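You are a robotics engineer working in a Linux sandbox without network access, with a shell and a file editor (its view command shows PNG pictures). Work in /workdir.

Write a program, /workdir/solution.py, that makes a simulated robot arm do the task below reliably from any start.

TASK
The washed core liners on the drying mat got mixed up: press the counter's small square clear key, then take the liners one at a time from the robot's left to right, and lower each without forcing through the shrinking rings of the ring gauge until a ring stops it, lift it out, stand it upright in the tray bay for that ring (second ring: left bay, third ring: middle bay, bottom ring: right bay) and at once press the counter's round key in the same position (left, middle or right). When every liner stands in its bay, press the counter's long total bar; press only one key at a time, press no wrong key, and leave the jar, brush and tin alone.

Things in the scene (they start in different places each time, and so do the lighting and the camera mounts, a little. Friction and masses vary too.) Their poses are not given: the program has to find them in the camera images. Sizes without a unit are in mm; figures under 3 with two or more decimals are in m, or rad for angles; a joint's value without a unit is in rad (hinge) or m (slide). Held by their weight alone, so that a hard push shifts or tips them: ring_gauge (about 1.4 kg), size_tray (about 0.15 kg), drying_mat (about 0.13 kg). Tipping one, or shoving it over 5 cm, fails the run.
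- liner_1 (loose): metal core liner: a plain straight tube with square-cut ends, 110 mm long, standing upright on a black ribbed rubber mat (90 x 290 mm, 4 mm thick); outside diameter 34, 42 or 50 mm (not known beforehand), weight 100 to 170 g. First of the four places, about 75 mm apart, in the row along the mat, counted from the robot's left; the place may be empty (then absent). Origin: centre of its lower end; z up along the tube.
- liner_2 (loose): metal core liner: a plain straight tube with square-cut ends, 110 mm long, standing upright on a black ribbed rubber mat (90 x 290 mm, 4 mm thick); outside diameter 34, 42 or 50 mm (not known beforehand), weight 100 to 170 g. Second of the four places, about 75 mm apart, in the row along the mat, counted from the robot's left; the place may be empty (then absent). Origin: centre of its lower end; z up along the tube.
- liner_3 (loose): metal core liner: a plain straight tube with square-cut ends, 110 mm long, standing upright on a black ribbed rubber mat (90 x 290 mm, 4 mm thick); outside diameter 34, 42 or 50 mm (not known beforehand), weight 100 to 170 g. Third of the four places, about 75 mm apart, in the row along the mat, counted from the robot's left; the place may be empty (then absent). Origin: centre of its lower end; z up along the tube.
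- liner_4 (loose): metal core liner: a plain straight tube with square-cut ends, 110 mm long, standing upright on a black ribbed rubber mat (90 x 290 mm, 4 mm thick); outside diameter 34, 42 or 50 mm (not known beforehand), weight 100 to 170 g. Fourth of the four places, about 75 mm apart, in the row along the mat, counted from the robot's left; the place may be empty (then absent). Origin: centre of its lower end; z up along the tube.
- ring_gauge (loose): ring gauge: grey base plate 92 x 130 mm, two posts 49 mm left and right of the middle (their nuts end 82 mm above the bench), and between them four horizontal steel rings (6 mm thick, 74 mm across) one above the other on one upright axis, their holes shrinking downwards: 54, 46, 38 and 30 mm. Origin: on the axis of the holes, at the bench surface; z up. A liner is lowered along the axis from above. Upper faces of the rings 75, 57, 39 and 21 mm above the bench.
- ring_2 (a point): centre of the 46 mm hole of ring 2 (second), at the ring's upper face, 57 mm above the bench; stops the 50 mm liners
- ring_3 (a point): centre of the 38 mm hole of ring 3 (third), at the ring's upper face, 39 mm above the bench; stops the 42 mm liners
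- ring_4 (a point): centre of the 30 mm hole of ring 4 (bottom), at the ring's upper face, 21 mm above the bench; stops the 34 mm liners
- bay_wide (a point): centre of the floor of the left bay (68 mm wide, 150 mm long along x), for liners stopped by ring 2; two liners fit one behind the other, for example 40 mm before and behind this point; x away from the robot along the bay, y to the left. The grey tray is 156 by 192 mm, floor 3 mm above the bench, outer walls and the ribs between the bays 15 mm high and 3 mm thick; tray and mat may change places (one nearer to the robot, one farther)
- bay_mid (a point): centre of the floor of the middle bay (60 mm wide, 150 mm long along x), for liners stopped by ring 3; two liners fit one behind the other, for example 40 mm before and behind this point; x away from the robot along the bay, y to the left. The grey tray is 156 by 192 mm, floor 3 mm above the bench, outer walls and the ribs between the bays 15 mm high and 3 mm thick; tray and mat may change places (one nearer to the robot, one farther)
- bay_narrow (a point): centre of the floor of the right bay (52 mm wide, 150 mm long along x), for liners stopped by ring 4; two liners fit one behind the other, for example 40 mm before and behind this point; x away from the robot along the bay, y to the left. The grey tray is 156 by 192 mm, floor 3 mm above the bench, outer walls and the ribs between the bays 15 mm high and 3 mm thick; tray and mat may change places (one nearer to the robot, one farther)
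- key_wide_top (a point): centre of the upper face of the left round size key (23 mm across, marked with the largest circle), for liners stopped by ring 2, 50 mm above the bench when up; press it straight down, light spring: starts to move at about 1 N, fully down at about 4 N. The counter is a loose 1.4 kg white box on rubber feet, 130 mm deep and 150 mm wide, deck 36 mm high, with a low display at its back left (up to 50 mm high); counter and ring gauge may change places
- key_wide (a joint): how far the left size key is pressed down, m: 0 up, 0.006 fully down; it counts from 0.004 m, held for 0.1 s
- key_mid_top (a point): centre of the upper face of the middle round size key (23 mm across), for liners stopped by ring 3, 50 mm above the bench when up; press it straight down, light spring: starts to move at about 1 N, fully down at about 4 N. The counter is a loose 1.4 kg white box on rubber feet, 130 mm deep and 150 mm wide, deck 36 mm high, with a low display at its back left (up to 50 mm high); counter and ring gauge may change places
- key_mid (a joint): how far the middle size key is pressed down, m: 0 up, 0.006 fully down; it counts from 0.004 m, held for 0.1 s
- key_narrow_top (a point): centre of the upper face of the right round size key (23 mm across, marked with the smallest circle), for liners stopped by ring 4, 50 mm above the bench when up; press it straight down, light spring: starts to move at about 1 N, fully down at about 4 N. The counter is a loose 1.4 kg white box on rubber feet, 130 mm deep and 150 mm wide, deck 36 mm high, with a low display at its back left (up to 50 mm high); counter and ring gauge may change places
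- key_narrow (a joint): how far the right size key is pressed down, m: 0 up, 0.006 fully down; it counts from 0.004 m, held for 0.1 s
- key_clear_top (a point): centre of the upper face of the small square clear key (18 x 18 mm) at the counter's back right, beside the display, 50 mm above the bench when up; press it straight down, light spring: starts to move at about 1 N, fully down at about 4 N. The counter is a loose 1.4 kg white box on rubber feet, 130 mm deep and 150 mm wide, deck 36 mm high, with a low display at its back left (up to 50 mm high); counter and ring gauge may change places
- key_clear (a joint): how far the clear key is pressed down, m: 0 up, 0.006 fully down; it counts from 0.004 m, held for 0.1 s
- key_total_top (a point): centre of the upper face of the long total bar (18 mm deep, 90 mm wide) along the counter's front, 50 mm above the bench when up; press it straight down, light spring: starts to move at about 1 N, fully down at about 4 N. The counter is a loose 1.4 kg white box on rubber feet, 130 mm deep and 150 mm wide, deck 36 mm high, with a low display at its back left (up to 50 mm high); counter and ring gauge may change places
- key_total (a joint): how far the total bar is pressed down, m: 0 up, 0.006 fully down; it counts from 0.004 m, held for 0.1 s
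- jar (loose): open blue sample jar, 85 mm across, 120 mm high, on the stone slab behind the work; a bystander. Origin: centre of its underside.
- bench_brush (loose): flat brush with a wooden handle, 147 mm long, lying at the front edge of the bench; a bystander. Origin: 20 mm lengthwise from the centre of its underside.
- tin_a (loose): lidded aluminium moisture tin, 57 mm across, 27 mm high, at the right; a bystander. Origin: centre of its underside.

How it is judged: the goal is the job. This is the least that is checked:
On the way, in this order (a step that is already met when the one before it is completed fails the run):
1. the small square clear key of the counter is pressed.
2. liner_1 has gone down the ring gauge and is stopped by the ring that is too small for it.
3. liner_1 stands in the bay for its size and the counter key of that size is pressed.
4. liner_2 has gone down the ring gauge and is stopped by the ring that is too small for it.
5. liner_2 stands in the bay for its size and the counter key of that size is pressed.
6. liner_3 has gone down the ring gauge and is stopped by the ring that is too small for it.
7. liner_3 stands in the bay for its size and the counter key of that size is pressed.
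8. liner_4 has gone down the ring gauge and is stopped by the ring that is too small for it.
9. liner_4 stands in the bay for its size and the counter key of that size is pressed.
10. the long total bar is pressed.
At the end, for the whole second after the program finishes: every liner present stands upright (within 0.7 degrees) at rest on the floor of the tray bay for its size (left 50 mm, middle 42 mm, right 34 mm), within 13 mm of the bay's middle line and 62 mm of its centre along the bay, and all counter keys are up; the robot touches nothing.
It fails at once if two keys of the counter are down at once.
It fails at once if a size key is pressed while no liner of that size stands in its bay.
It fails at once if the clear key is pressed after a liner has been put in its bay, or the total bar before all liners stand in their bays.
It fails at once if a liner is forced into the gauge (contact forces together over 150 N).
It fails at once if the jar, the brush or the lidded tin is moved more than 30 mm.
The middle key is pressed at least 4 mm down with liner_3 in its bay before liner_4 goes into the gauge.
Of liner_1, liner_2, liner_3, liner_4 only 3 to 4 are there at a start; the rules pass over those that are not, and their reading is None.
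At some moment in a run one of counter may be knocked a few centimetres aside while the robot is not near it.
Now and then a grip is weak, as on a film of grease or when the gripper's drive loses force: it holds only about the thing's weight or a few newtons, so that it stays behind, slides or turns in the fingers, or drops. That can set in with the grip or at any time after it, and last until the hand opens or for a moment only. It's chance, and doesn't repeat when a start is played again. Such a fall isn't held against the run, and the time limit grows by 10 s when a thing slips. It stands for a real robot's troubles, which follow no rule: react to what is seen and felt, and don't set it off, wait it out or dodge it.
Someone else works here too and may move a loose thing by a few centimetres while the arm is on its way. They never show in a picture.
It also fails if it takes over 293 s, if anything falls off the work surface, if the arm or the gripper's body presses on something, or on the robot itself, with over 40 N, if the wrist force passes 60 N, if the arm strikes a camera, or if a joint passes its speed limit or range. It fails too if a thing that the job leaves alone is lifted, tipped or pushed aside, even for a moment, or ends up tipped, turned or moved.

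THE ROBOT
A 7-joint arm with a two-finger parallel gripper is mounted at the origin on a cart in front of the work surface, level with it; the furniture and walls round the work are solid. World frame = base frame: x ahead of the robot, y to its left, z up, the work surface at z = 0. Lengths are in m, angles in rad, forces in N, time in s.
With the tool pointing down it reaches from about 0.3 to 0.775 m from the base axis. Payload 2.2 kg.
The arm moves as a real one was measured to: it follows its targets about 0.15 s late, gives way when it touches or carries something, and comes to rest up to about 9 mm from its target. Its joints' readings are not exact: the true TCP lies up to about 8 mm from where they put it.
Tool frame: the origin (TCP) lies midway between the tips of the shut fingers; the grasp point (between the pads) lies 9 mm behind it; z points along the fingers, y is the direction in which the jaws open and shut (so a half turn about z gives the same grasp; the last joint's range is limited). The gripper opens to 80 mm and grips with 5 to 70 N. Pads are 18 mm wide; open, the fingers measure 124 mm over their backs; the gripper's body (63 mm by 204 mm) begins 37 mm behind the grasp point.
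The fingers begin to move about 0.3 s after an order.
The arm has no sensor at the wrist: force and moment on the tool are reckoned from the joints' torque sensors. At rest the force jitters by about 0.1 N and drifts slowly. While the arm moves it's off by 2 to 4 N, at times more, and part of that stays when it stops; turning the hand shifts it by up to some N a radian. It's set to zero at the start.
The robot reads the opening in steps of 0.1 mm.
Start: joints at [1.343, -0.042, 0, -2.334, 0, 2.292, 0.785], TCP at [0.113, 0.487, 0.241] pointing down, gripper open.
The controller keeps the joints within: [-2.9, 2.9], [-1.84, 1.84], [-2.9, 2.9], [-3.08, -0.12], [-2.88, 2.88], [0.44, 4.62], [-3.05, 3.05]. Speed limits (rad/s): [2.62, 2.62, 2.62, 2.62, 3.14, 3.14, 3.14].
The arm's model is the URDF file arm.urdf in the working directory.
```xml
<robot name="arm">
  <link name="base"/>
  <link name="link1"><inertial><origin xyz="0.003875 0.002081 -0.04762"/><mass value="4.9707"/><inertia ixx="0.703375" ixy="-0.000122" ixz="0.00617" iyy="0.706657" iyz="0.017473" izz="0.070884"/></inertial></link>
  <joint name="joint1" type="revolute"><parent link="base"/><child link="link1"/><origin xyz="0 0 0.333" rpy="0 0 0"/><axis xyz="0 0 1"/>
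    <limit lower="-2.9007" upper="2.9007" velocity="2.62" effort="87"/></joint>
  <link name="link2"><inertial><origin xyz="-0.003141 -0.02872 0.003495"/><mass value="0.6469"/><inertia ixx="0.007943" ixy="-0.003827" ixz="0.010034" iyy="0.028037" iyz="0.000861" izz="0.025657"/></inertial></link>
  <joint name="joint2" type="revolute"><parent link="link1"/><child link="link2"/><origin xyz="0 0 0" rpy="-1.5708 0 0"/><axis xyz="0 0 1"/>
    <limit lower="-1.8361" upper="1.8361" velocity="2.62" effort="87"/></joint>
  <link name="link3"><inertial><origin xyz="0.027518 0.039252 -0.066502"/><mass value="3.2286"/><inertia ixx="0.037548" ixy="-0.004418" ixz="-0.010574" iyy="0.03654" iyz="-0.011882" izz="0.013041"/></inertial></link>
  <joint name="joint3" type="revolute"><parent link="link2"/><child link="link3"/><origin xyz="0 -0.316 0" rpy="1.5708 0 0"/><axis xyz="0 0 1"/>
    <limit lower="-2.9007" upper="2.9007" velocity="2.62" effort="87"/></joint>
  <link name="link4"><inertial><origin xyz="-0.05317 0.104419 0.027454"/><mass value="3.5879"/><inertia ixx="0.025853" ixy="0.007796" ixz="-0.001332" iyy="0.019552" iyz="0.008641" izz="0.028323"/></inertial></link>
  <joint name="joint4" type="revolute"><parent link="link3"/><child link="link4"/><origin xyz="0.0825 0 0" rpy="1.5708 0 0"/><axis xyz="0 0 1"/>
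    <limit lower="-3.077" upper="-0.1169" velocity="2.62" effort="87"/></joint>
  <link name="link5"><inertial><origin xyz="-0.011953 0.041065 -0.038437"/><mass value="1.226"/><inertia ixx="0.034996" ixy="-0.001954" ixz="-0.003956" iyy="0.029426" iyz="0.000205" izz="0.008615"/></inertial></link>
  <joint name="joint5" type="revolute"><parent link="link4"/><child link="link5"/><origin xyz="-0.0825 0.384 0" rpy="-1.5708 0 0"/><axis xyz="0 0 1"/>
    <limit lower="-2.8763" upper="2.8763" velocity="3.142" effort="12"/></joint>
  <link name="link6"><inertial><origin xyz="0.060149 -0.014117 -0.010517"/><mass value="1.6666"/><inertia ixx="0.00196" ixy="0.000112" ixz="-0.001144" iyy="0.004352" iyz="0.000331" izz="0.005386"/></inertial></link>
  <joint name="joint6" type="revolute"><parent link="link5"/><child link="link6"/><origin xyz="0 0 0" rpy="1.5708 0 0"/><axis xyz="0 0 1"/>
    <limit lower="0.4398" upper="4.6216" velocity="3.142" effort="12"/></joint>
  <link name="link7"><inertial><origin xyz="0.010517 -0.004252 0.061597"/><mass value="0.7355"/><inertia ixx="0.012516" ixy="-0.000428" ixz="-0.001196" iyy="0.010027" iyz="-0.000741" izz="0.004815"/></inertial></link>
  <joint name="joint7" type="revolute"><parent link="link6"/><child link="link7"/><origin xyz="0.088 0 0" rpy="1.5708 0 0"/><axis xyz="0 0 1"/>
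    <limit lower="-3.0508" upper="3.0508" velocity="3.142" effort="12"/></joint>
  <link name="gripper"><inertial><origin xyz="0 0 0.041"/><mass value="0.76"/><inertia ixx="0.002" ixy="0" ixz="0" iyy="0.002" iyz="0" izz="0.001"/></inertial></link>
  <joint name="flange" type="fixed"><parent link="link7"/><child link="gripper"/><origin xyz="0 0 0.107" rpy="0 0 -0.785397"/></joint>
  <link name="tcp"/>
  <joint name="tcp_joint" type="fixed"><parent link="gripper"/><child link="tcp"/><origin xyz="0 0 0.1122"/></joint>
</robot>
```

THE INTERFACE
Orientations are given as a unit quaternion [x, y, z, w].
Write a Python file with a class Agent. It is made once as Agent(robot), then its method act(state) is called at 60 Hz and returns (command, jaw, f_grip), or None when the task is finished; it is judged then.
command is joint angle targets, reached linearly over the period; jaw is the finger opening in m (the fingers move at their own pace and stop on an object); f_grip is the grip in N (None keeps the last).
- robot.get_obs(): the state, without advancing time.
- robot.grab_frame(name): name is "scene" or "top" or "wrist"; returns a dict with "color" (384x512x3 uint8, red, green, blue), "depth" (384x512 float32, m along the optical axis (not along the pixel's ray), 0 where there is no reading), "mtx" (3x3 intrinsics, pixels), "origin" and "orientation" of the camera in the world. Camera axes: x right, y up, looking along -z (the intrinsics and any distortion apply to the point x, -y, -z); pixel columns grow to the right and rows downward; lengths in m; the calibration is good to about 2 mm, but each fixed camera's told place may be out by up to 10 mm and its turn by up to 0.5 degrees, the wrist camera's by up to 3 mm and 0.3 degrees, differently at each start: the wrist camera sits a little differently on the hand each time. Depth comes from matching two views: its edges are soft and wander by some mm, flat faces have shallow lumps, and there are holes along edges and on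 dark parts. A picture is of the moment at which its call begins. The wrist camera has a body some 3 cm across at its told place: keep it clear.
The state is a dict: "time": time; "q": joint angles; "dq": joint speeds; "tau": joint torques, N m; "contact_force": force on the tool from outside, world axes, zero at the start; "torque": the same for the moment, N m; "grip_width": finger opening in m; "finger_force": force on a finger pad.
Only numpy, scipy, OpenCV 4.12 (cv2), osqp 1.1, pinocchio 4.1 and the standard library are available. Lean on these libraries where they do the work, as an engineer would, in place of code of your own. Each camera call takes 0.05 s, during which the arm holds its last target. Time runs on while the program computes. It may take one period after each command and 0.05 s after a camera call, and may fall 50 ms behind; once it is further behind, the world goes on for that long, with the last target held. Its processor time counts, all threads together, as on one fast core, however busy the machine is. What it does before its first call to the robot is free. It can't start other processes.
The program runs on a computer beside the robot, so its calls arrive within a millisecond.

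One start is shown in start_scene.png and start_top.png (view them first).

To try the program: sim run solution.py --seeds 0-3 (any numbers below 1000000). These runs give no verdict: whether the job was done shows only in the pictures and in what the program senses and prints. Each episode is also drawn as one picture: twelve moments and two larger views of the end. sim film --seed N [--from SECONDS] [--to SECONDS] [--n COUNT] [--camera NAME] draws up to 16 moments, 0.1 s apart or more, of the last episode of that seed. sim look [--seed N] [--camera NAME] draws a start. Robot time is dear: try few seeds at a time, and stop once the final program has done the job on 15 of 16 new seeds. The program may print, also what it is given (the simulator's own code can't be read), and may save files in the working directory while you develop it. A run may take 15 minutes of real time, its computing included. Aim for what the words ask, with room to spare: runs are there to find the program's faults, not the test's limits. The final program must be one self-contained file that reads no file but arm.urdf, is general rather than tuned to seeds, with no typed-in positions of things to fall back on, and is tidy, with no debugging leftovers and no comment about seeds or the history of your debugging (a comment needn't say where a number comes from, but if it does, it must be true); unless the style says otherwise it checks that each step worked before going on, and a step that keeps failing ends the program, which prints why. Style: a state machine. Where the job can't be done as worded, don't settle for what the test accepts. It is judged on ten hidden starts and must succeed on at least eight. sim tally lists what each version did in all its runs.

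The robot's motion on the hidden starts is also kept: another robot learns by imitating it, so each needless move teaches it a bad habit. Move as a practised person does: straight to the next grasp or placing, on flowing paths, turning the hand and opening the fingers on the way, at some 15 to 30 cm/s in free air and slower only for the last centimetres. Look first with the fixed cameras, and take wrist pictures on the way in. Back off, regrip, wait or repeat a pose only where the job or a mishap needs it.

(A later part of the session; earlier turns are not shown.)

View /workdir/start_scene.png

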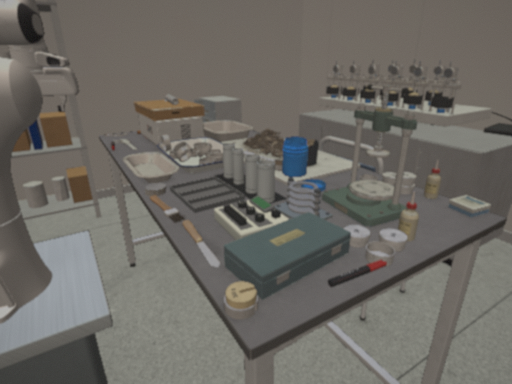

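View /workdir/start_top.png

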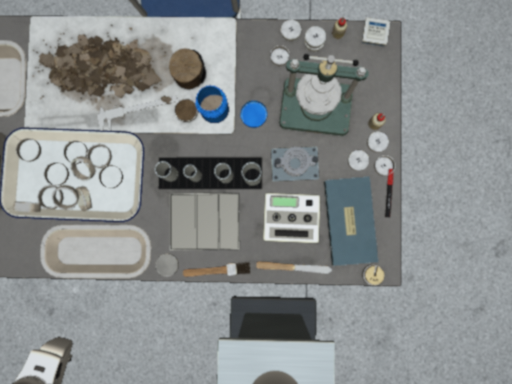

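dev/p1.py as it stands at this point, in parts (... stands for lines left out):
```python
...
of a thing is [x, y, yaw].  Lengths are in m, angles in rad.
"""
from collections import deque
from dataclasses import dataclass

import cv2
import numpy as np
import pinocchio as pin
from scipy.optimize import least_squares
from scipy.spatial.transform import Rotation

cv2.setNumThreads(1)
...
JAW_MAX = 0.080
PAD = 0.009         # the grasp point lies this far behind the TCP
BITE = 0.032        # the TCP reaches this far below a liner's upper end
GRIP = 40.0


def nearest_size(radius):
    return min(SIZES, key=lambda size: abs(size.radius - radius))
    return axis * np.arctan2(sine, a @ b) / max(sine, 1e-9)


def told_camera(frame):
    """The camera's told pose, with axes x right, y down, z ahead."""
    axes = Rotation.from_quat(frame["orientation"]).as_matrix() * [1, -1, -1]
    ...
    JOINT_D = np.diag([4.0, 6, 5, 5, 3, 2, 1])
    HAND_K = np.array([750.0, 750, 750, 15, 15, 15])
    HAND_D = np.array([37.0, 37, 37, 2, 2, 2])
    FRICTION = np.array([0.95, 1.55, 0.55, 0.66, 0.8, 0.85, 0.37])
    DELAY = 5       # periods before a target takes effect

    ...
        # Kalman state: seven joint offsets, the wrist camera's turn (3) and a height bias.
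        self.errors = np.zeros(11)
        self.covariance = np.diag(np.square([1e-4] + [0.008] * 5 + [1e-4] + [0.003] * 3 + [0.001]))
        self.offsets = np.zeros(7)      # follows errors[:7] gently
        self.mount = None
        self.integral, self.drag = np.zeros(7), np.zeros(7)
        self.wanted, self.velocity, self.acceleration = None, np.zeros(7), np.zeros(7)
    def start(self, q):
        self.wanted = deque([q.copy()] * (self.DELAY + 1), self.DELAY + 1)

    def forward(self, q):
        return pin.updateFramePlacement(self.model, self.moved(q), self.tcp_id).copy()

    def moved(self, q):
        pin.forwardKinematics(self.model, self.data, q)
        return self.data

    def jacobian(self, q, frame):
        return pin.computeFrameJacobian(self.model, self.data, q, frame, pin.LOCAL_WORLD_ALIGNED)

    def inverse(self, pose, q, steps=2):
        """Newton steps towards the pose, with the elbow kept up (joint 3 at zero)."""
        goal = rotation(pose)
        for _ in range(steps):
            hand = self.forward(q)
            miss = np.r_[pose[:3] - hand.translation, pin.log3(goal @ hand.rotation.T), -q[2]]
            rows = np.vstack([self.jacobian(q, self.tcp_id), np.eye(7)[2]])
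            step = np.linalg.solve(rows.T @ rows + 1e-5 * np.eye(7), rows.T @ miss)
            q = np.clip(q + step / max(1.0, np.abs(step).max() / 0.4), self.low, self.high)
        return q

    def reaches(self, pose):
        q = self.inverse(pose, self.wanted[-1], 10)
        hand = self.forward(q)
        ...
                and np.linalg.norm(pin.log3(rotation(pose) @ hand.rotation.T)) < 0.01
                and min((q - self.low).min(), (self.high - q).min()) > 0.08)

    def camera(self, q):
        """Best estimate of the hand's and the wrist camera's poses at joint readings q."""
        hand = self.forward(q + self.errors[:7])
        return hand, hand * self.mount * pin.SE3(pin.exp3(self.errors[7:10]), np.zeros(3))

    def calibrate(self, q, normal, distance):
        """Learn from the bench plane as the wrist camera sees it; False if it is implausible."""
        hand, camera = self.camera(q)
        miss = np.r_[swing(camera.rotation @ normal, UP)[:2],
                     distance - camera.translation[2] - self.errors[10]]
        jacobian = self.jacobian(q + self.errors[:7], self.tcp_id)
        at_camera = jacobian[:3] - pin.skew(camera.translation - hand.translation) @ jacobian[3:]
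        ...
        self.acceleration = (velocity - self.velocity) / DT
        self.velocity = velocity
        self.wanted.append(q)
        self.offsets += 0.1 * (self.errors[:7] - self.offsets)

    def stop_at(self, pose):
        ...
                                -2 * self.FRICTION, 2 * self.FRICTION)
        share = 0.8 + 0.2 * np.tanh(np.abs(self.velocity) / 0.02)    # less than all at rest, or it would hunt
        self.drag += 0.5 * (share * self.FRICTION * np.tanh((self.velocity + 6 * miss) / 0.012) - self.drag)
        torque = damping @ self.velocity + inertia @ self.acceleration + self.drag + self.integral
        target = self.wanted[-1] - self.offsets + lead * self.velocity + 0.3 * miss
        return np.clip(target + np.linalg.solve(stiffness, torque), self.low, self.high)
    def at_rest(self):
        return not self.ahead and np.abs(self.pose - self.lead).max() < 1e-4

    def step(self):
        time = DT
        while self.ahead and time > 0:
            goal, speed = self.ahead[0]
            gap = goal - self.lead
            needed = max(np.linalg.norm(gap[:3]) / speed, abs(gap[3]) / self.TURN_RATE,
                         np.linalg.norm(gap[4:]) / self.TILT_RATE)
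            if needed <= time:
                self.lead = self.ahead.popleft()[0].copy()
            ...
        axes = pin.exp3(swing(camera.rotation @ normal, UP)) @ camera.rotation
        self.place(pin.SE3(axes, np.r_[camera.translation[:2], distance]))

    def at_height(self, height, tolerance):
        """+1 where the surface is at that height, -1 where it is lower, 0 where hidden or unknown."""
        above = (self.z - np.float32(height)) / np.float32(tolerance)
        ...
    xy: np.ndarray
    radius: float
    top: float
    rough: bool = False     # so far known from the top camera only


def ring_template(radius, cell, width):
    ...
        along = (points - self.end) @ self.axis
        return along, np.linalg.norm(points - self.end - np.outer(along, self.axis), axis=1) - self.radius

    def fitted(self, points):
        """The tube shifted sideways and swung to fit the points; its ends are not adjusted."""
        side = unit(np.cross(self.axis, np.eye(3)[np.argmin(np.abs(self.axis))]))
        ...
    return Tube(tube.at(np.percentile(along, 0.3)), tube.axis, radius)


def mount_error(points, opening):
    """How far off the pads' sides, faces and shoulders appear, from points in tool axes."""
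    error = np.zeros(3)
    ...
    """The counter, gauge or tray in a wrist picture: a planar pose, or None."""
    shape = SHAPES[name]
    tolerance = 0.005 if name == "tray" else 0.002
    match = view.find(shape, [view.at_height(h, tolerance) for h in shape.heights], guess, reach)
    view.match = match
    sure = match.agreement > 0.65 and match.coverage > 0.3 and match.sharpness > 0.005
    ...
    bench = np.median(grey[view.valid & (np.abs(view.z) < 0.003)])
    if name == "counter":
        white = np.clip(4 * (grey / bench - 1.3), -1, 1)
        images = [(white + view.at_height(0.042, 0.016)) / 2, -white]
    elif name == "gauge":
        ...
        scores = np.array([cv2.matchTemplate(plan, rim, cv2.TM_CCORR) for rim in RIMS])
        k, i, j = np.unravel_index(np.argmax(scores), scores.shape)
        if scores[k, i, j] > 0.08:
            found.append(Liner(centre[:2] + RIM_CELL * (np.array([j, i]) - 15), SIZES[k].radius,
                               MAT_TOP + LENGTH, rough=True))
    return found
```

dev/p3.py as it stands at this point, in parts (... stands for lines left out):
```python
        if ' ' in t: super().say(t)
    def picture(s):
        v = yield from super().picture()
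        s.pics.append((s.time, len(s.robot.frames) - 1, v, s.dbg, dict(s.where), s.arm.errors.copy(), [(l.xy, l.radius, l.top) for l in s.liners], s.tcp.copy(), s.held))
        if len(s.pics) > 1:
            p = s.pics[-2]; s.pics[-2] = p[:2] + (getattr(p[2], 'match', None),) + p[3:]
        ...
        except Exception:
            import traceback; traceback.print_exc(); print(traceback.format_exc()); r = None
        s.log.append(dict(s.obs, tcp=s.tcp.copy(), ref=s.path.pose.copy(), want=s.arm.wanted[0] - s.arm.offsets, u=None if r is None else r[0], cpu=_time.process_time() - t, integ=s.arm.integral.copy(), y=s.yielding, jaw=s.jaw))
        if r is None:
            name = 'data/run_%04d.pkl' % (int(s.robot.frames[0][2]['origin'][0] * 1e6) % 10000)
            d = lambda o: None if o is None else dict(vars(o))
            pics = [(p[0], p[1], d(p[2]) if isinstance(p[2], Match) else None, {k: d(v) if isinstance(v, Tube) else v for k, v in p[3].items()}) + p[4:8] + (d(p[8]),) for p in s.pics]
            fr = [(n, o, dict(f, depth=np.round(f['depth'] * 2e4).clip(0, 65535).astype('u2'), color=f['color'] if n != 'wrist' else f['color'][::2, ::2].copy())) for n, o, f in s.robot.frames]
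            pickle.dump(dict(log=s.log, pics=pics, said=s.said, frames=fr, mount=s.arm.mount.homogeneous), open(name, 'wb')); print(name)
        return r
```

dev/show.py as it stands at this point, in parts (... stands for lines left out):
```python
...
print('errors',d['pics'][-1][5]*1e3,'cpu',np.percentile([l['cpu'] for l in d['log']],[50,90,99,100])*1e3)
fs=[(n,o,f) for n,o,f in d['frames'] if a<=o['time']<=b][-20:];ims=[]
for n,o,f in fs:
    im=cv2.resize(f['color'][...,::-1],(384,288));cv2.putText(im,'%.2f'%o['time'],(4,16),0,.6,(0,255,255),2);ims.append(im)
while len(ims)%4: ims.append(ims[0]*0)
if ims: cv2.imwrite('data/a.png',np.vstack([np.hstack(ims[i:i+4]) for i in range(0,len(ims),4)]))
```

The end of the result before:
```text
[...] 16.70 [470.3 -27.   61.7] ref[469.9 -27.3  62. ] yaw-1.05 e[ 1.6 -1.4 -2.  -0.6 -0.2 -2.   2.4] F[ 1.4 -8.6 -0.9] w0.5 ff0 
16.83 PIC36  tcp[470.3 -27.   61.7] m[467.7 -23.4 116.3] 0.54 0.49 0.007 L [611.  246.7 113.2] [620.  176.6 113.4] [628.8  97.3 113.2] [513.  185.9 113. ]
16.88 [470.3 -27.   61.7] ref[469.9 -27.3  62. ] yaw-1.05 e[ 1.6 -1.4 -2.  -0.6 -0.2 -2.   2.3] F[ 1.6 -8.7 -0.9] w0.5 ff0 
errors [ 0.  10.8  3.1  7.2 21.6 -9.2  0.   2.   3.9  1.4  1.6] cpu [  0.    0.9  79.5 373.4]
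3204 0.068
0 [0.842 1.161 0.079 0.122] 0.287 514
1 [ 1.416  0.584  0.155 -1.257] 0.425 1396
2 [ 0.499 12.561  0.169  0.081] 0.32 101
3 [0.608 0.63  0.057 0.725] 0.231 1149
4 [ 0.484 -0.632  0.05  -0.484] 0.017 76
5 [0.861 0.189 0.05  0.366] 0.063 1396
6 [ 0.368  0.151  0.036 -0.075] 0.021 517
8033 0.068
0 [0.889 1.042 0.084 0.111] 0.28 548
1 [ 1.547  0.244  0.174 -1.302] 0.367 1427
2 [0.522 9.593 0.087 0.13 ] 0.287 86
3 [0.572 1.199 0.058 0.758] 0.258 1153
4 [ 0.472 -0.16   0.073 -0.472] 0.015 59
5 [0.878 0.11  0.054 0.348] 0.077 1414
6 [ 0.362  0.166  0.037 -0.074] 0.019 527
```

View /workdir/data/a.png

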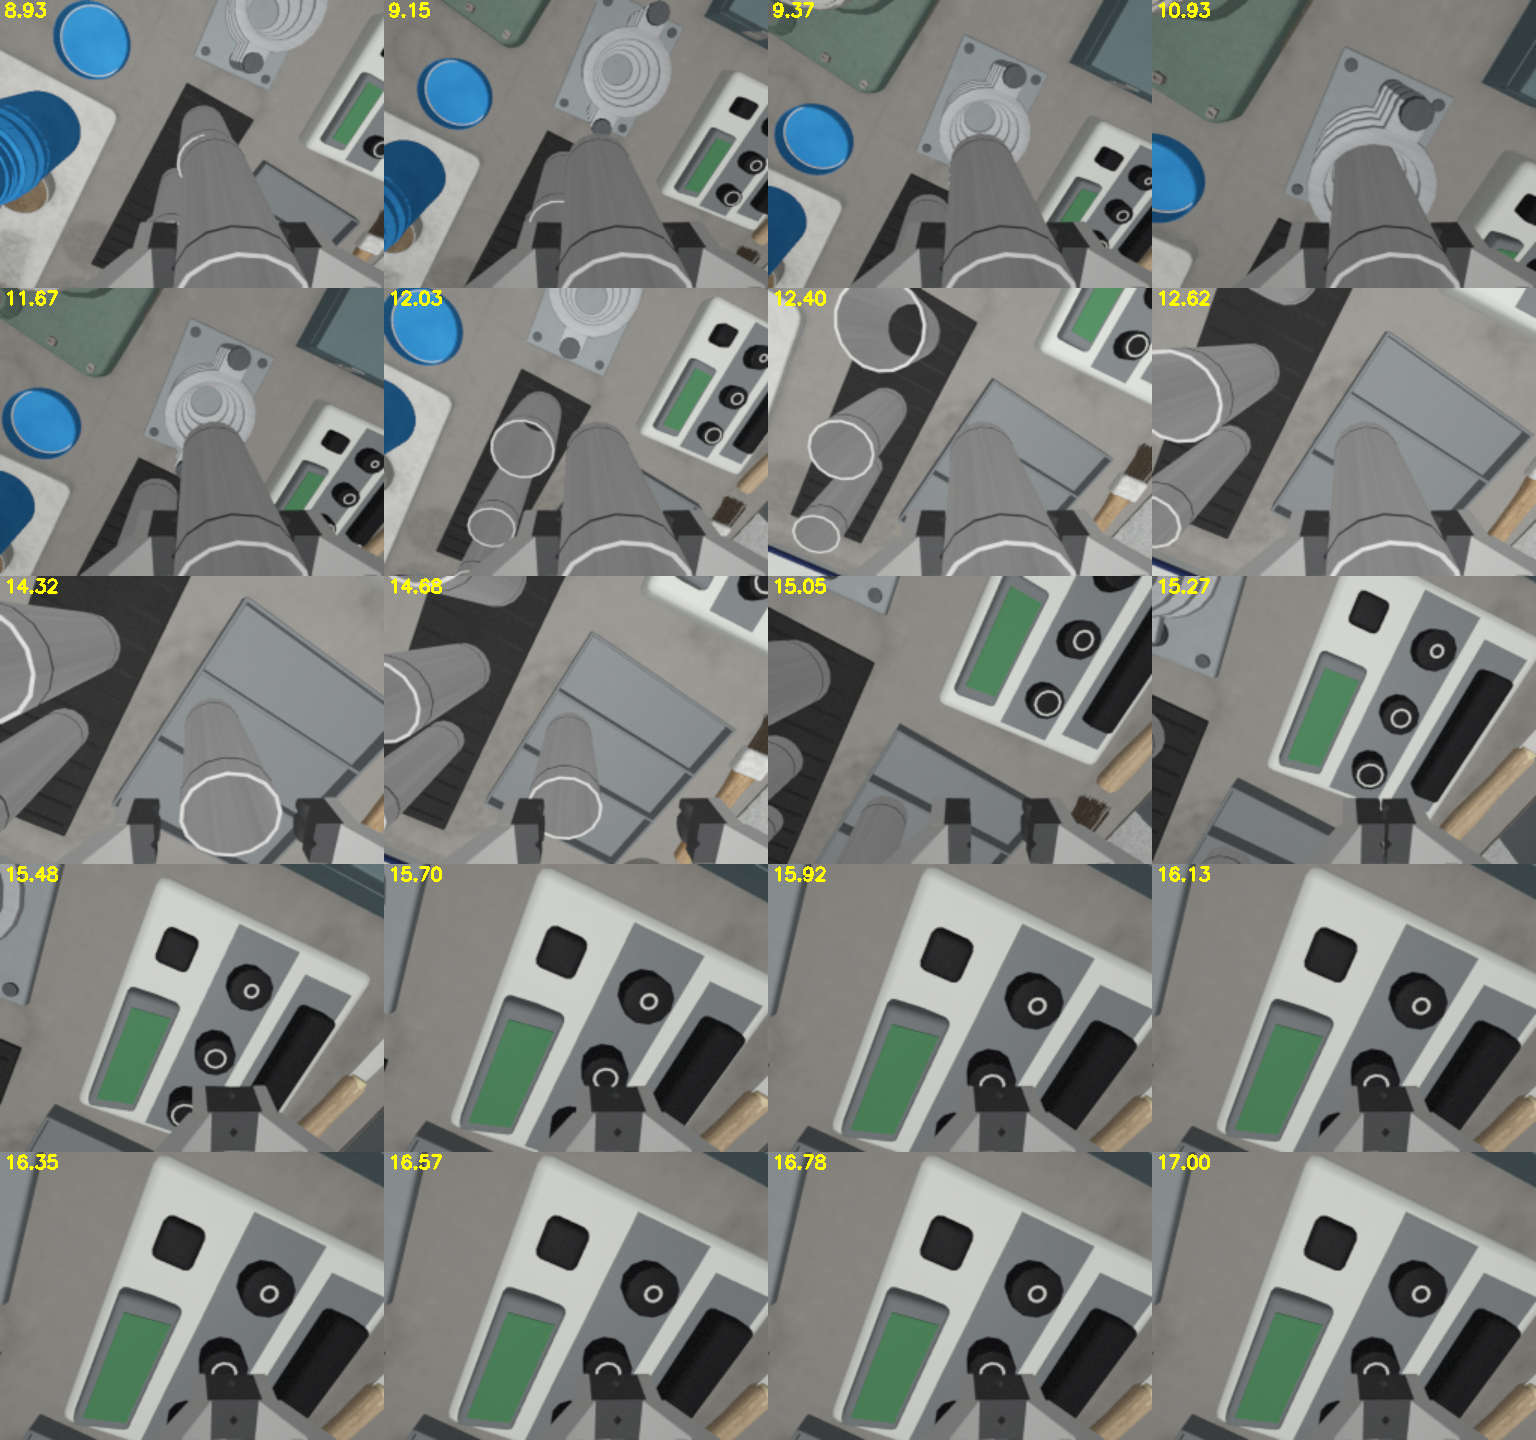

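```bash
cd /workdir; python - <<'E'
p=open('dev/p1.py').read()
def rep(a,b):
    global p
    assert p.count(a)==1,(a,p.count(a));p=p.replace(a,b)
rep("""    DELAY = 5 ""","""    BIAS = np.array([0.1, -1.25, 0.1, 0.73, 0.0, 0.36, -0.07])
    DELAY = 5 """)
rep("[0.95, 1.55, 0.55, 0.66, 0.8, 0.85, 0.37]","[0.92, 1.52, 0.55, 0.64, 0.8, 0.86, 0.37]")
rep("""        self.offsets = np.zeros(7)      # follows errors[:7] gently
""","""        self.applied = np.zeros(11)     # follows the errors gently, for the servo
""")
rep("""    def forward(self, q):
        return pin.updateFramePlacement(self.model, self.moved(q), self.tcp_id).copy()

    def moved(self, q):
        pin.forwardKinematics(self.model, self.data, q)
        return self.data
""","""    @property
    def offsets(self):
        return self.applied[:7]

    def forward(self, q):
        pin.forwardKinematics(self.model, self.data, q)
        hand = pin.updateFramePlacement(self.model, self.data, self.tcp_id)
        return pin.SE3(hand.rotation, hand.translation + self.applied[10] * UP)
""")
rep('''Newton steps towards the pose, with the elbow kept up (joint 3 at zero)."""''','''Damped Newton steps towards the pose, drawing the elbow up (joint 3 to zero)."""''')
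rep("""            miss = np.r_[pose[:3] - hand.translation, pin.log3(goal @ hand.rotation.T), -q[2]]
            rows = np.vstack([self.jacobian(q, self.tcp_id), np.eye(7)[2]])
""","""            miss = np.r_[pose[:3] - hand.translation, pin.log3(goal @ hand.rotation.T), -0.002 * q[2]]
            rows = np.vstack([self.jacobian(q, self.tcp_id), 0.03 * np.eye(7)[2]])
""")
i=p.index("    def reaches(");j=p.index("    def camera(")
p=p[:i]+'''    def holds(self, q, pose):
        """Whether joints q give the pose, clear of their limits and without folding the arm up."""
        hand = self.forward(q)
        return (np.linalg.norm(hand.translation - pose[:3]) < 0.002
                and np.linalg.norm(pin.log3(rotation(pose) @ hand.rotation.T)) < 0.01
                and min((q - self.low).min(), (self.high - q).min()) > 0.08 and q[3] > -2.85 and q[5] > 1.1)

    def reaches(self, pose):
        return self.holds(self.inverse(pose, self.wanted[-1], 10), pose)

    def can_follow(self, poses, points):
        """Whether the arm can run through the poses at a calm pace, its forearm clear of the points."""
        q = self.wanted[-1]
        for a, b in zip(poses, poses[1:]):
            steps = int(Path.duration(b - a, LIFT) / 0.1) + 1
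            for pose in np.linspace(a, b, steps + 1)[1:]:
                before, q = q, self.inverse(pose, q, 3)
                if not self.holds(q, pose) or np.abs(q - before).max() > 0.16:
                    return False
            elbow, wrist = self.data.oMi[4].translation, self.data.oMi[6].translation
            for centre in np.linspace(elbow, wrist, 5):
                if np.linalg.norm(points - centre, axis=1).min() < 0.10:
                    return False
        return True

'''+p[j:]
rep("""        hand = self.forward(q + self.errors[:7])
        return hand,""","""        hand = self.forward(q + self.errors[:7])
        hand.translation += (self.errors[10] - self.applied[10]) * UP
        return hand,""")
rep("""        miss = np.r_[swing(camera.rotation @ normal, UP)[:2],
                     distance - camera.translation[2] - self.errors[10]]""","""        miss = np.r_[swing(camera.rotation @ normal, UP)[:2], distance - camera.translation[2]]""")
rep("self.offsets += 0.1 * (self.errors[:7] - self.offsets)","self.applied += 0.1 * (self.errors - self.applied)")
rep("""        torque = damping @ self.velocity + inertia @ self.acceleration + self.drag + self.integral""","""        torque = damping @ self.velocity + inertia @ self.acceleration + self.drag + self.BIAS + self.integral""")
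rep("""    def step(self):""","""    @classmethod
    def duration(cls, gap, speed):
        return max(np.linalg.norm(gap[:3]) / speed, abs(gap[3]) / cls.TURN_RATE,
                   np.linalg.norm(gap[4:]) / cls.TILT_RATE)

    def step(self):""")
rep("""            needed = max(np.linalg.norm(gap[:3]) / speed, abs(gap[3]) / self.TURN_RATE,
                         np.linalg.norm(gap[4:]) / self.TILT_RATE)""","            needed = self.duration(gap, speed)")
rep("GRIP = 40.0\n","GRIP = 40.0\nCRUISE, LIFT, NEAR, CREEP = 0.28, 0.16, 0.10, 0.03      # speeds, m/s\n")
p=p.replace("0.0165","0.0172")
rep('''def told_camera(''','''def pose_from(axes, position):
    """The inverse of rotation(), with the yaw in the range that the last joint can serve."""
    tilt = swing(-UP, axes[:, 2])
    x = pin.exp3(-tilt) @ axes[:, 0]
    return np.r_[position, (np.arctan2(x[1], x[0]) + 2.2) % (2 * np.pi) - 2.2, tilt[:2]]


def backed_off(pose, distance):
    return np.r_[pose[:3] - distance * rotation(pose)[:, 2], pose[3:]]


def at_height(pose, z):
    return np.r_[pose[:2], z, pose[3:]]


def told_camera(''')
p=p.replace("def at_height(self, height, tolerance)","def slice(self, height, tolerance)").replace("view.at_height(","view.slice(")
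rep("""    rough: bool = False     # so far known from the top camera only
""","""    sightings: int = 0      # by the wrist camera
    standing: bool = True   # False while it is in the hand, fallen or lost
    home: np.ndarray = None     # where it stood on the mat
    size: Size = None       # known once a ring has stopped it
    counted: bool = False
""")
rep("""SIZES[k].radius,
                               MAT_TOP + LENGTH, rough=True))""","""SIZES[k].radius,
                               MAT_TOP + LENGTH))""")
rep('''def mount_error(''','''def fallen_tube(view, radius):
    """A lying or leaning liner of that radius in a wrist picture (end = higher end), or None."""
    xyz = cv2.blur(view.xyz, (5, 5))
    normals = np.cross(np.gradient(xyz, axis=0), np.gradient(xyz, axis=1))[::2, ::2]
    usable = cv2.erode(view.smooth.astype(np.uint8), np.ones((5, 5), np.uint8)) > 0
    usable = (usable & (view.z > 0.012) & (view.z < 0.2) & (view.local[..., 2] > 0.14))[::2, ::2]
    points, normals = view.xyz[::2, ::2][usable].astype(float), normals[usable].astype(float)
    if len(points) < 200:
        return None
    normals /= np.linalg.norm(normals, axis=1, keepdims=True) + 1e-12
    # One radius beneath the surface, a tube's points all fall on its axis.
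    cores = points - radius * normals
    tree = cKDTree(cores)
    crowding = tree.query_ball_point(cores[::4], 0.004, return_length=True)
    best, most = None, 150
    tried = np.zeros(len(cores), bool)
    for i in 4 * np.argsort(-crowding)[:1500]:
        if tried[i]:
            continue
        tried[tree.query_ball_point(cores[i], 0.012)] = True
        spread, directions = np.linalg.eigh(np.cov(normals[tree.query_ball_point(cores[i], 0.007)].T, bias=True))
        if spread[2] < 0.08 or abs(directions[2, 0]) > 0.995:
            continue
        tube = Tube(cores[i], directions[:, 0], radius)
        for span in (0.03, LENGTH):
            along, off = tube.split(points)
            near = (np.abs(off) < 0.004) & (np.abs(along) < span)
            if near.sum() > 30:
                tube = tube.fitted(points[near])
        along, off = tube.split(points)
        on = (np.abs(off) < 0.0015) & (np.abs(along) < LENGTH + 0.03) & (np.abs(normals @ tube.axis) < 0.3)
        on &= tube.split(cores)[1] + radius < 0.4 * radius
        if on.sum() <= most or abs(tube.axis[2]) > 0.998:
            continue
        first, last = np.percentile(along[on], [0.5, 99.5])
        if 0.8 * LENGTH < last - first < 1.08 * LENGTH and np.linalg.eigvalsh(np.cov(normals[on].T))[2] > 0.15:
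            axis = tube.axis if tube.axis[2] < 0 else -tube.axis
            best, most = Tube(tube.at((first + last) / 2) - axis * LENGTH / 2, axis, radius), on.sum()
    return best


def mount_error(''')
rep("from scipy.spatial.transform","from scipy.spatial import cKDTree\nfrom scipy.spatial.transform")
rep('''    def fitted(self, points):''','''    def flipped(self):
        return Tube(self.at(LENGTH), -self.axis, self.radius)

    def seen_from(self, pose):
        axes = rotation(pose)
        return Tube((self.end - pose[:3]) @ axes, self.axis @ axes, self.radius)

    def fitted(self, points):''')
open('dev/p1.py','w').write(p)

p=open('dev/p2.py').read()
rep("CRUISE, LIFT, NEAR, CREEP = 0.28, 0.16, 0.10, 0.03\n","OVERVIEW = 0.26      # a height from which the wrist camera sees much, and a liner can be turned over\n")
rep("""        self.liners = []                # the liners known to be standing
        self.liner = None               # the one being worked on
        self.size = None                # its size, once a ring has stopped it
""","""        self.liners = []
        self.liner = None               # the one being worked on
        self.fallen = None              # its Tube and the points round it, when it has fallen
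""")
rep("""        self.held_width = self.held_end = None
        self.counted = []
""","""        self.held_width = None
""")
rep("""        view.place(camera)
        points = view.points(2)""","""        if trusted:
            view.level(camera, *plane)
            hand = view.camera * camera.inverse() * hand
        points = view.points(2)""")
i=p.index("    def track_liners(");j=p.index("    def locate(")
p=p[:i]+'''    def track_liners(self, view):
        """Match the upright liners in a picture with those on record."""
        unseen = [liner for liner in self.liners if liner is not self.liner or self.held is None]
        strangers, view.liners = [], []

        def nearest(found, candidates):
            return min(candidates, key=lambda liner: np.linalg.norm(liner.xy - found.xy), default=None)

        def update(liner, found):
            if not liner.sightings:
                liner.sightings = 1
                self.register(found.xy - liner.xy)
            elif liner.counted and np.linalg.norm(found.xy - liner.xy) > 0.006:
                self.locate("tray")(view)
            liner.xy, liner.radius, liner.top, liner.standing = found.xy, found.radius, found.top, True
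            liner.sightings += 1
            unseen.remove(liner)
            view.liners.append(liner)

        for found in standing_liners(view.scenery, view.camera.translation):
            known = nearest(found, [liner for liner in unseen if liner.standing
                                    and (liner.sightings < 3 or liner.radius == found.radius)])
            if known is not None and np.linalg.norm(known.xy - found.xy) < 0.033:
                update(known, found)
            else:
                strangers.append(found)
        for liner in unseen:
            liner.standing = liner.standing and not view.sees_past(liner.xy)
        for found in strangers:
            known = nearest(found, [liner for liner in unseen if liner.radius == found.radius
                                    and (not liner.standing or np.linalg.norm(liner.xy - found.xy) < 0.055)])
            if known is not None:
                update(known, found)
            elif not self.in_tray(found.xy):
                found.sightings = 1
                self.liners.append(found)
        self.liners = [liner for liner in self.liners if liner.standing or liner.sightings >= 3]
        for liner in view.liners:
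            if liner.home is None:
                liner.home = liner.xy

'''+p[j:]
rep("if liner.rough:","if not liner.sightings:")
i=p.index("    def in_bay(");j=p.index("    # ---- planning")
p=p[:i]+'''    def in_bay(self, liner):
        if liner.size is None or not liner.standing:
            return False
        x, y = to_local(self.where["tray"], liner.xy)
        return abs(x) < 0.060 and abs(y - liner.size.bay) < 0.012 and liner.top < TRAY_FLOOR + LENGTH + 0.005

    def next_liner(self):
        """The one begun, else one that has been upset, else the leftmost not yet counted."""
        if self.liner is not None:
            return self.liner
        for liner in self.liners:
            if not liner.standing or (liner.counted and not self.in_bay(liner)):
                return liner
        return max((liner for liner in self.liners if not liner.counted), default=None,
                   key=lambda liner: (liner.xy if liner.home is None else liner.home)[1])

    def others_standing(self, but=None):
        return [liner for liner in self.liners if liner.standing and liner is not but]

'''+p[j:]
rep("for liner in self.liners if liner is not but]\n        return np.vstack","for liner in self.others_standing(but)]\n        return np.vstack")
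rep("return np.r_[self.path.lead[:2], z, self.path.lead[3:]]","return at_height(self.path.lead, z)")
rep("self.rise_to(0.30)\n        yield from self.settle()\n        planar","self.rise_to(OVERVIEW)\n        yield from self.settle()\n        planar")
i=p.index("    def choose(");j=p.index("        self.rest_force = np.median(self.forces)\n        self.path.follow([(self.at_level(liner.top - BITE)")
p=p[:i]+'''    def choose(self):
        yield from ()
        liner = self.next_liner()
        if liner is None:
            if len(self.liners) < 3:
                raise Mishap("fewer than three liners were found", None)
            return "total"
        if not liner.standing:
            self.liner = liner
            return "recover"
        if self.in_bay(liner):
            self.liner = None if liner.counted else liner
            return "choose" if liner.counted else "count"
        return "pick"

    def pick(self):
        """Grip the liner near its upper end and start to lift it."""
        plan = {}

        def aim():
            liner = self.next_liner()
            if liner is None or not liner.standing:
                raise Mishap("the liner is gone from its place", "choose")
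            self.jaw = min(JAW_MAX, 2 * liner.radius + 0.026)
            if not plan or np.linalg.norm(liner.xy - plan["xy"]) > 0.01:
                plan.update(xy=liner.xy, yaw=self.best_yaw(liner.xy, liner.top - BITE, self.jaw, liner)[0])
            return make_pose(liner.xy, liner.top + 0.010, plan["yaw"])

        def ready(goal):
            return self.over(goal, 0.002) and abs(self.obs["grip_width"] - self.jaw) < 0.006

        arrived = yield from self.approach(aim, lambda view: self.next_liner() in view.liners, 0.025, ready)
        liner = self.next_liner()
        if not arrived:
            liner.standing = False
            self.liners = [other for other in self.liners if other is not liner or liner.sightings >= 3]
            raise Mishap("no liner stands there", "choose")
        self.liner, liner.sightings = liner, liner.sightings + 3
'''+p[j:]
rep('''        self.liners.remove(liner)
        self.held_width = width
''','''        liner.standing = False
''')
i=p.index("        self.jaw = 0.0      # the fingers start late");j=p.index("        liner.standing = False\n        self.held = Tube")
p=p[:i]+"        yield from self.close_on(liner)     # the fingers start late, just as the hand arrives\n"+p[j:]
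rep('''        return "gauge" if self.size is None else "place"

''','''        return "gauge" if liner.size is None else "place"

''')
rep('''    def lift_end_to(self, z):
        yield from self.rise_to(z + self.tcp[2] - self.lower_end()[2])

''','')
rep('''    def press(self, key, state):''','''    def close_on(self, liner):
        self.jaw = 0.0
        yield from self.until(lambda: self.obs["grip_width"] < 2 * liner.radius + 0.002, 1.5)
        yield from self.until(lambda: self.obs["finger_force"] > GRIP / 2, 0.3)
        yield from self.wait(0.05)
        self.held_width = self.obs["grip_width"]
        self.say(f"grip {self.held_width * 1000:.1f} mm, {self.obs['finger_force']:.1f} N")
        if abs(self.held_width - 2 * liner.radius) > 0.004:
            raise Mishap("the fingers did not close on the liner", "recover")

    def let_go(self):
        self.held, self.jaw = None, 2 * self.liner.radius + RELEASE
        yield from self.until(lambda: self.obs["grip_width"] > self.jaw - 0.008, 1.5)

    def lift_end_to(self, z):
        """Start to lift the held liner off its support; if the grip fades meanwhile, put it back."""
        start = self.at_level(self.tcp[2])
        self.yielding = False
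        self.path.follow([(self.at_level(max(z - self.lower_end()[2], 0) + self.tcp[2]), LIFT)])
        yield from self.until(lambda: not self.path.ahead or self.obs["finger_force"] < GRIP / 2, 5)
        if self.obs["finger_force"] < GRIP / 2:
            self.path.stop_at(self.path.pose)
            self.arm.stop_at(self.path.pose)
            yield from self.push([(start, NEAR / 2)], 6.0, 0.0, linger=0.0)
            raise Mishap("the grip is weak", "recover")

    def press(self, key, state):''')
rep("        self.size = size\n","        self.liner.size = size\n")
rep("size, tray = self.size,","size, tray = self.liner.size,")
rep("+ size.radius + 0.001 for other in self.liners):","+ size.radius + 0.001\n                   for other in self.others_standing()):")
rep("""        opening = 2 * self.size.radius + 0.014
        slot, yaw = self.free_slot(opening)
""","""        liner = self.liner
        slot, yaw = self.free_slot(2 * liner.radius + RELEASE)
""")
i=p.index("        self.liner = Liner(end[:2]")
p=p[:i]+'''        liner.xy, liner.top, liner.standing = end[:2], TRAY_FLOOR + LENGTH, True
        yield from self.let_go()
        yield from self.rise_to(liner.top + 0.035)
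        view = yield from self.picture()
        self.dbg["placed"] = liner in view.liners, to_local(self.where["tray"], liner.xy) - slot, liner.top
        if liner not in view.liners or not self.in_bay(liner):
            raise Mishap("the liner does not stand in its bay", "recover")
        return "choose"

    def count(self):
        yield from self.press(self.liner.size.name, "count")
        self.liner.counted = True
        self.liner, self.tries = None, {}
        return "choose"

    def total(self):
        yield from self.press("total", "total")
        yield from self.settle()
        self.say("finished; counted " + ", ".join(liner.size.name for liner in self.liners))

    def recover(self):
        """The liner is not where it should be: let go, and look for it, first close by, then wider."""
        liner = self.liner
        if self.held is not None:
            liner.xy = self.lower_end()[:2]
        liner.standing = False
        self.path.follow([])
        yield from self.let_go()
        if np.linalg.norm(self.path.lead[4:]) > 0.3:
            self.path.follow([(backed_off(self.path.lead, 0.06), NEAR)])
            yield from self.until(lambda: not self.path.ahead, 3)
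        else:
            in_gauge = np.linalg.norm(liner.xy - self.where["gauge"][:2]) < 0.03
            top = LENGTH + (nearest_size(liner.radius).ring if in_gauge else MAT_TOP)
            yield from self.rise_to(max(top + 0.04, self.tcp[2] + 0.01))
            yield from self.settle()
            if liner in (yield from self.picture()).liners:
                return "choose"
        self.jaw = JAW_MAX
        for offset in ((0, 0), (0, -0.15), (-0.12, 0), (0, 0.15), (0.1, 0)):
            xy = liner.xy + offset
            xy = xy * np.clip(np.linalg.norm(xy), 0.40, 0.66) / np.linalg.norm(xy)
            yield from self.rise_to(OVERVIEW - 0.04)
            self.path.follow([(make_pose(xy, OVERVIEW, -1.0), CRUISE)])
            yield from self.settle()
            view = yield from self.picture()
            if liner in view.liners:
                return "choose"
            tube = fallen_tube(view, liner.radius)
            if tube is not None:
                self.fallen = tube, view.scenery
                return "stand_up"
        raise Mishap("the liner is nowhere to be seen", None)

    def plan_stand_up(self, tube, scenery):
        """A slanting grip on a fallen liner, and a hand pose that then stands it on the mat."""
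        along, off = tube.split(scenery)
        scenery = scenery[(off > 0.004) | (np.abs(along - LENGTH / 2) > LENGTH / 2 + 0.006)]
        scenery = scenery[np.unique(np.round(scenery / 0.004), axis=0, return_index=True)[1]]
        known = self.obstacles()[0]
        points = np.vstack([known, scenery])
        opening = 2 * tube.radius + RELEASE

        def room(pose, near):
            return min(hand_gaps(backed_off(pose, back), opening, near).min() for back in (0.0, 0.03))

        def around(centre):
            near = points[np.linalg.norm(points - centre, axis=1) < 0.25]
            return near[(near[:, 2] > 0.008) | (np.linalg.norm(near - centre, axis=1) < 0.08)]

        near, grips = around(tube.at(LENGTH / 2)), []
        for flip in (False, True) if tube.axis[2] > -0.4 else (False,):
            for grip in product([flip], np.radians([0, 15, 30, 45, 55, 65, 80]), (1, -1), (0.02, 0.04), (0.0, 0.005)):
                pose = slanting_grip(tube, *grip)
                slant = np.linalg.norm(pose[4:])
                if slant < 0.85 and (grip[3] < 0.03 or grip[1] > 1.1) and pose[2] > 0.011:
                    gap = room(pose, near)
                    if gap > 0.001:
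                        grips.append((max(slant, grip[1]) + 0.1 * abs(pose[3] + 1) - 100 * min(gap, 0.005), grip))
        spots = [self.liner.home] + [to_world(self.where["mat"], [0, y]) for y in np.linspace(0.11, -0.11, 7)]
        tall = points[points[:, 2] > 0.012]
        spots = [xy for xy in spots if np.linalg.norm(tall[:, :2] - xy, axis=1).min() > tube.radius + 0.015][:3]
        for _, grip in sorted(grips)[:24]:
            pose = slanting_grip(tube, *grip)
            held = (tube.flipped() if grip[0] else tube).seen_from(pose)
            ready = backed_off(pose, 0.06)
            fetch = [self.path.lead, at_height(ready, OVERVIEW), ready, pose, at_height(pose, OVERVIEW)]
            if not self.arm.can_follow(fetch, known):
                continue
            upright = pin.exp3(swing(rotation(pose) @ held.axis, -UP)) @ rotation(pose)
            for xy, degrees in product(spots, sorted(range(-150, 181, 30), key=abs)):
                axes = pin.exp3(np.radians(degrees) * UP) @ upright
                stand = pose_from(axes, np.r_[xy, MAT_TOP] - axes @ held.at(LENGTH))
                away = backed_off(stand, 0.06)
                if room(stand, around(stand[:3])) > 0.008 and self.arm.can_follow(
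                        fetch + [at_height(stand, OVERVIEW), stand, away, at_height(away, OVERVIEW),
                                 make_pose(xy, OVERVIEW, -1.0)], known):
                    return grip, stand, xy
        raise Mishap("there is no room to take hold of the fallen liner", None)

    def stand_up(self):
        """Take the fallen liner with a slanting hand, turn it upright and stand it on the mat."""
        liner, (tube, scenery) = self.liner, self.fallen
        grip, stand, xy = self.plan_stand_up(tube, scenery)
        self.say(f"plan {grip} {stand} {tube}")
        self.jaw = 2 * liner.radius + RELEASE
        pose = slanting_grip(tube, *grip)
        ready = backed_off(pose, 0.06)
        self.path.follow([(at_height(ready, OVERVIEW), LIFT), (ready, LIFT)])
        yield from self.settle()
        view = yield from self.picture()
        near = view.scenery[(np.abs(tube.split(view.scenery)[1]) < 0.005) & (view.scenery[:, 2] > 0.012)
                            & (np.abs(tube.split(view.scenery)[0] - LENGTH / 2) < LENGTH / 2)]
        if len(near) < 200:
            raise Mishap("the fallen liner has rolled away", "recover")
        tube = tube.fitted(near)
        pose = slanting_grip(tube, *grip)
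        if (yield from self.push([(backed_off(pose, 0.04), NEAR), (pose, NEAR / 2)], 10.0, 0.0, linger=0.0)):
            raise Mishap("the fingers met something beside the fallen liner", "recover")
        liner.xy = tube.at(LENGTH / 2)[:2]
        yield from self.close_on(liner)
        self.held = (tube.flipped() if grip[0] else tube).seen_from(pose)
        self.path.follow([(at_height(pose, OVERVIEW), LIFT), (at_height(stand, OVERVIEW), LIFT),
                          (at_height(stand, stand[2] + 0.015), LIFT)])
        yield from self.settle()
        yield from self.push([(at_height(stand, stand[2] - 0.008), CREEP)], 4.0, stand[2] + 0.004)
        yield from self.let_go()
        self.yielding = False
        liner.xy = xy
        away = backed_off(self.path.lead, 0.06)
        self.path.follow([(away, NEAR), (at_height(away, OVERVIEW - 0.04), LIFT),
                          (make_pose(xy, OVERVIEW - 0.04, -1.0), LIFT)])
        yield from self.settle()
        if liner not in (yield from self.picture()).liners:
            raise Mishap("the liner did not stay upright", "recover")
        return "choose"
'''
rep("MAX_TRIES = 4\n","RELEASE = 0.014     # the fingers open this much wider than a liner among its neighbours\nMAX_TRIES = 4\n")
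rep('''class Agent:''','''def slanting_grip(tube, flip, angle, side, along, shy):
    """The hand pose that grips a tube at an angle to its axis, `along` from the end that is to be
    the upper one, and `shy` short of the axis; side picks one of the two half turns of the hand."""
    tube = tube.flipped() if flip else tube
    across = unit(np.cross(tube.axis, UP))
    z = np.cos(angle) * tube.axis + np.sin(angle) * np.cross(tube.axis, across)
    return pose_from(np.c_[np.cross(side * across, z), side * across, z], tube.at(along) + (PAD - shy) * z)


class Agent:''')
rep("        if self.held is not None:\n            self.check_grip","        if self.held is not None:\n            self.check_grip")
open('dev/p2.py','w').write(p)
p=open('dev/p1.py').read()
rep("from dataclasses import dataclass\n","from dataclasses import dataclass\nfrom itertools import product\n")
open('dev/p1.py','w').write(p)
p=open('dev/p3.py').read()
rep("dict(f, depth=np.round(f['depth'] * 2e4).clip(0, 65535).astype('u2'), color=f['color'] if n != 'wrist' else f['color'][::2, ::2].copy())","dict(f, depth=cv2.imencode('.png', np.round(f['depth'] * 5e3).clip(0, 65535).astype('u2'))[1], color=cv2.imencode('.jpg', f['color'])[1])")
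rep("[(l.xy, l.radius, l.top) for l in s.liners]","[(l.xy, l.radius, l.top * l.standing) for l in s.liners]")
rep("        if r is None:\n","""        if s.held is not None:
            w = s.obs['finger_force'] < 30
            if w != getattr(s, 'wk', False): print('%.2f ff %.1f at' % (s.time, s.obs['finger_force']), s.tcp.round(3), s.said[-1][1])
            s.wk = w
        if r is None:
""")
rep("        s.pics.append(","""        tb = s.dbg.get('tube', 0)
        if tb is None or (tb and (abs(tb.end[2] + BITE) > .003 or tb.axis[2] < .9995)): print('%.2f tube' % s.time, tb)
        s.pics.append(""")
open('dev/p3.py','w').write(p)
p=open('dev/show.py').read()
rep("f['color'][...,::-1]","cv2.imdecode(f['color'],1)[...,::-1]")
open('dev/show.py','w').write(p)
E
cat > dev/go.sh <<'E'
cd /workdir; cat dev/p1.py dev/p2.py dev/p3.py $2 > dev/run.py; sim run dev/run.py --seeds $1
E
time sh dev/go.sh 0-2
```

```text
seed 0: ran (55.09 s, 0.51 s of it while the program computed)
  peaks (forces smoothed over 0.04 s; joint_speed as a share of its limit): {'wrist_N': 15.67, 'joint_speed': 0.36}
  printed:
      4.03 key clear: height 44.4 mm, force 10.7 N
      7.28 grip 41.2 mm, 40.0 N
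     10.91 stopped at 39.4 mm, touched True, 5.1 N
     13.41 set down at 3.2 mm, touched True, 4.1 N
     16.23 key mid: height 44.3 mm, force 16.6 N
     19.07 grip 33.3 mm, 40.0 N
     23.16 stopped at 21.4 mm, touched False, 4.8 N
     25.52 set down at 3.3 mm, touched True, 6.7 N
     28.21 key narrow: height 44.4 mm, force 14.6 N
     30.99 grip 41.2 mm, 40.0 N
     34.46 stopped at 39.4 mm, touched True, 4.0 N
     37.09 set down at 3.2 mm, touched True, 5.7 N
     39.91 key mid: height 44.3 mm, force 16.8 N
     42.39 grip 49.4 mm, 40.0 N
     45.08 stopped at 57.4 mm, touched False, 3.4 N
     48.17 set down at 3.3 mm, touched True, 9.7 N
     51.02 key wide: height 44.3 mm, force 16.0 N
     52.67 key total: height 44.3 mm, force 14.8 N
     53.36 finished; counted mid, narrow, mid, wide
    data/run_3204.pkl
seed 1: ran (57.52 s, 0.58 s of it while the program computed)
  peaks (forces smoothed over 0.04 s; joint_speed as a share of its limit): {'wrist_N': 12.25, 'joint_speed': 0.54}; upsets: ['counter knocked at 43.1 s']
  printed:
      4.45 key clear: height 44.5 mm, force 6.2 N
      7.83 grip 41.2 mm, 40.0 N
     11.48 stopped at 39.1 mm, touched True, 4.1 N
     14.25 set down at 3.4 mm, touched False, 1.6 N
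     17.40 key mid: height 44.6 mm, force 9.7 N
     20.42 grip 33.3 mm, 40.0 N
     24.10 stopped at 21.0 mm, touched True, 3.4 N
     26.65 set down at 3.2 mm, touched False, 2.3 N
     29.70 key narrow: height 44.7 mm, force 10.4 N
     32.53 grip 41.2 mm, 40.0 N
     35.65 stopped at 39.1 mm, touched True, 5.4 N
     38.73 set down at 3.2 mm, touched False, 2.7 N
     41.90 key mid: height 44.6 mm, force 10.4 N
     44.42 grip 49.4 mm, 40.0 N
     46.72 stopped at 57.1 mm, touched True, 3.6 N
     49.65 set down at 2.7 mm, touched True, 4.7 N
     52.93 key wide: height 44.6 mm, force 9.6 N
     55.07 key total: height 44.5 mm, force 9.0 N
     55.77 finished; counted mid, narrow, mid, wide
    data/run_8033.pkl
seed 2: ran (58.83 s, 0.51 s of it while the program computed)
  peaks (forces smoothed over 0.04 s; joint_speed as a share of its limit): {'wrist_N': 10.61, 'joint_speed': 0.37}; upsets: ['ring_gauge was moved 19 mm at 2.4 s', 'counter knocked at 49.3 s']
  printed:
      4.49 key clear: height 44.6 mm, force 9.9 N
      7.88 grip 41.2 mm, 40.0 N
     11.81 stopped at 39.2 mm, touched True, 4.4 N
     14.39 set down at 3.2 mm, touched False, 1.9 N
     17.59 key mid: height 44.7 mm, force 6.8 N
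     20.46 grip 33.3 mm, 40.0 N
     24.36 stopped at 21.3 mm, touched True, 5.7 N
     26.91 set down at 3.2 mm, touched False, 2.8 N
     30.29 key narrow: height 44.7 mm, force 8.8 N
     32.98 grip 41.2 mm, 40.0 N
    34.14 ff 29.9 at [0.578 0.083 0.213] gauge
    34.29 tube Tube(end=array([-0.00051751, -0.00061431, -0.02583735]), axis=array([0.0018496 , 0.00198825, 0.99999631]), radius=0.021)
    34.29 ff 40.0 at [0.555 0.047 0.212] gauge
    34.51 tube Tube(end=array([-0.00050113, -0.00062253, -0.02579301]), axis=array([0.00387147, 0.00419225, 0.99998372]), radius=0.021)
    34.73 tube Tube(end=array([-0.0005524 , -0.00063757, -0.02583396]), axis=array([0.00428379, 0.00200602, 0.99998881]), radius=0.021)
    36.23 tube Tube(end=array([-0.00052063, -0.00066184, -0.0257747 ]), axis=array([0.00123353, 0.00438832, 0.99998961]), radius=0.021)
     36.23 stopped at 39.3 mm, touched True, 4.3 N
    36.96 tube Tube(end=array([-0.00058263, -0.00053591, -0.02575696]), axis=array([0.00365842, 0.00220451, 0.99999088]), radius=0.021)
    37.33 tube Tube(end=array([-0.00052252, -0.0006271 , -0.02576296]), axis=array([8.34937613e-04, 4.14286503e-03, 9.99991070e-01]), radius=0.021)
    37.54 tube Tube(end=array([-0.00054111, -0.00062283, -0.02577417]), axis=array([0.00313867, 0.0049754 , 0.9999827 ]), radius=0.021)
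    37.76 tube Tube(end=array([-0.00054435, -0.00054676, -0.02593057]), axis=array([2.77599214e-03, 3.23711570e-04, 9.99996095e-01]), radius=0.021)
    37.98 tube Tube(end=array([-0.00052104, -0.00054101, -0.02569245]), axis=array([ 3.34260434e-03, -7.53495957e-04,  9.99994130e-01]), radius=0.021)
    38.19 tube Tube(end=array([-0.0005601 , -0.00059292, -0.02573672]), axis=array([0.00484257, 0.00334686, 0.99998267]), radius=0.021)
     38.99 set down at 3.3 mm, touched True, 4.7 N
     42.38 key mid: height 44.6 mm, force 9.6 N
     44.89 grip 49.4 mm, 40.0 N
     47.83 stopped at 57.4 mm, touched True, 5.0 N
     50.74 set down at 3.3 mm, touched True, 10.2 N
     54.46 key wide: height 44.7 mm, force 10.2 N
     56.44 key total: height 44.6 mm, force 9.8 N
     57.14 finished; counted mid, narrow, mid, wide
    data/run_7812.pkl
seed 0 drawn, picture: /workdir/pics/film_16_0.png
seed 1 drawn, picture: /workdir/pics/film_16_1.png
seed 2 drawn, picture: /workdir/pics/film_16_2.png
3 run

real	2m40.155s
user	0m0.044s
sys	0m0.028s
```

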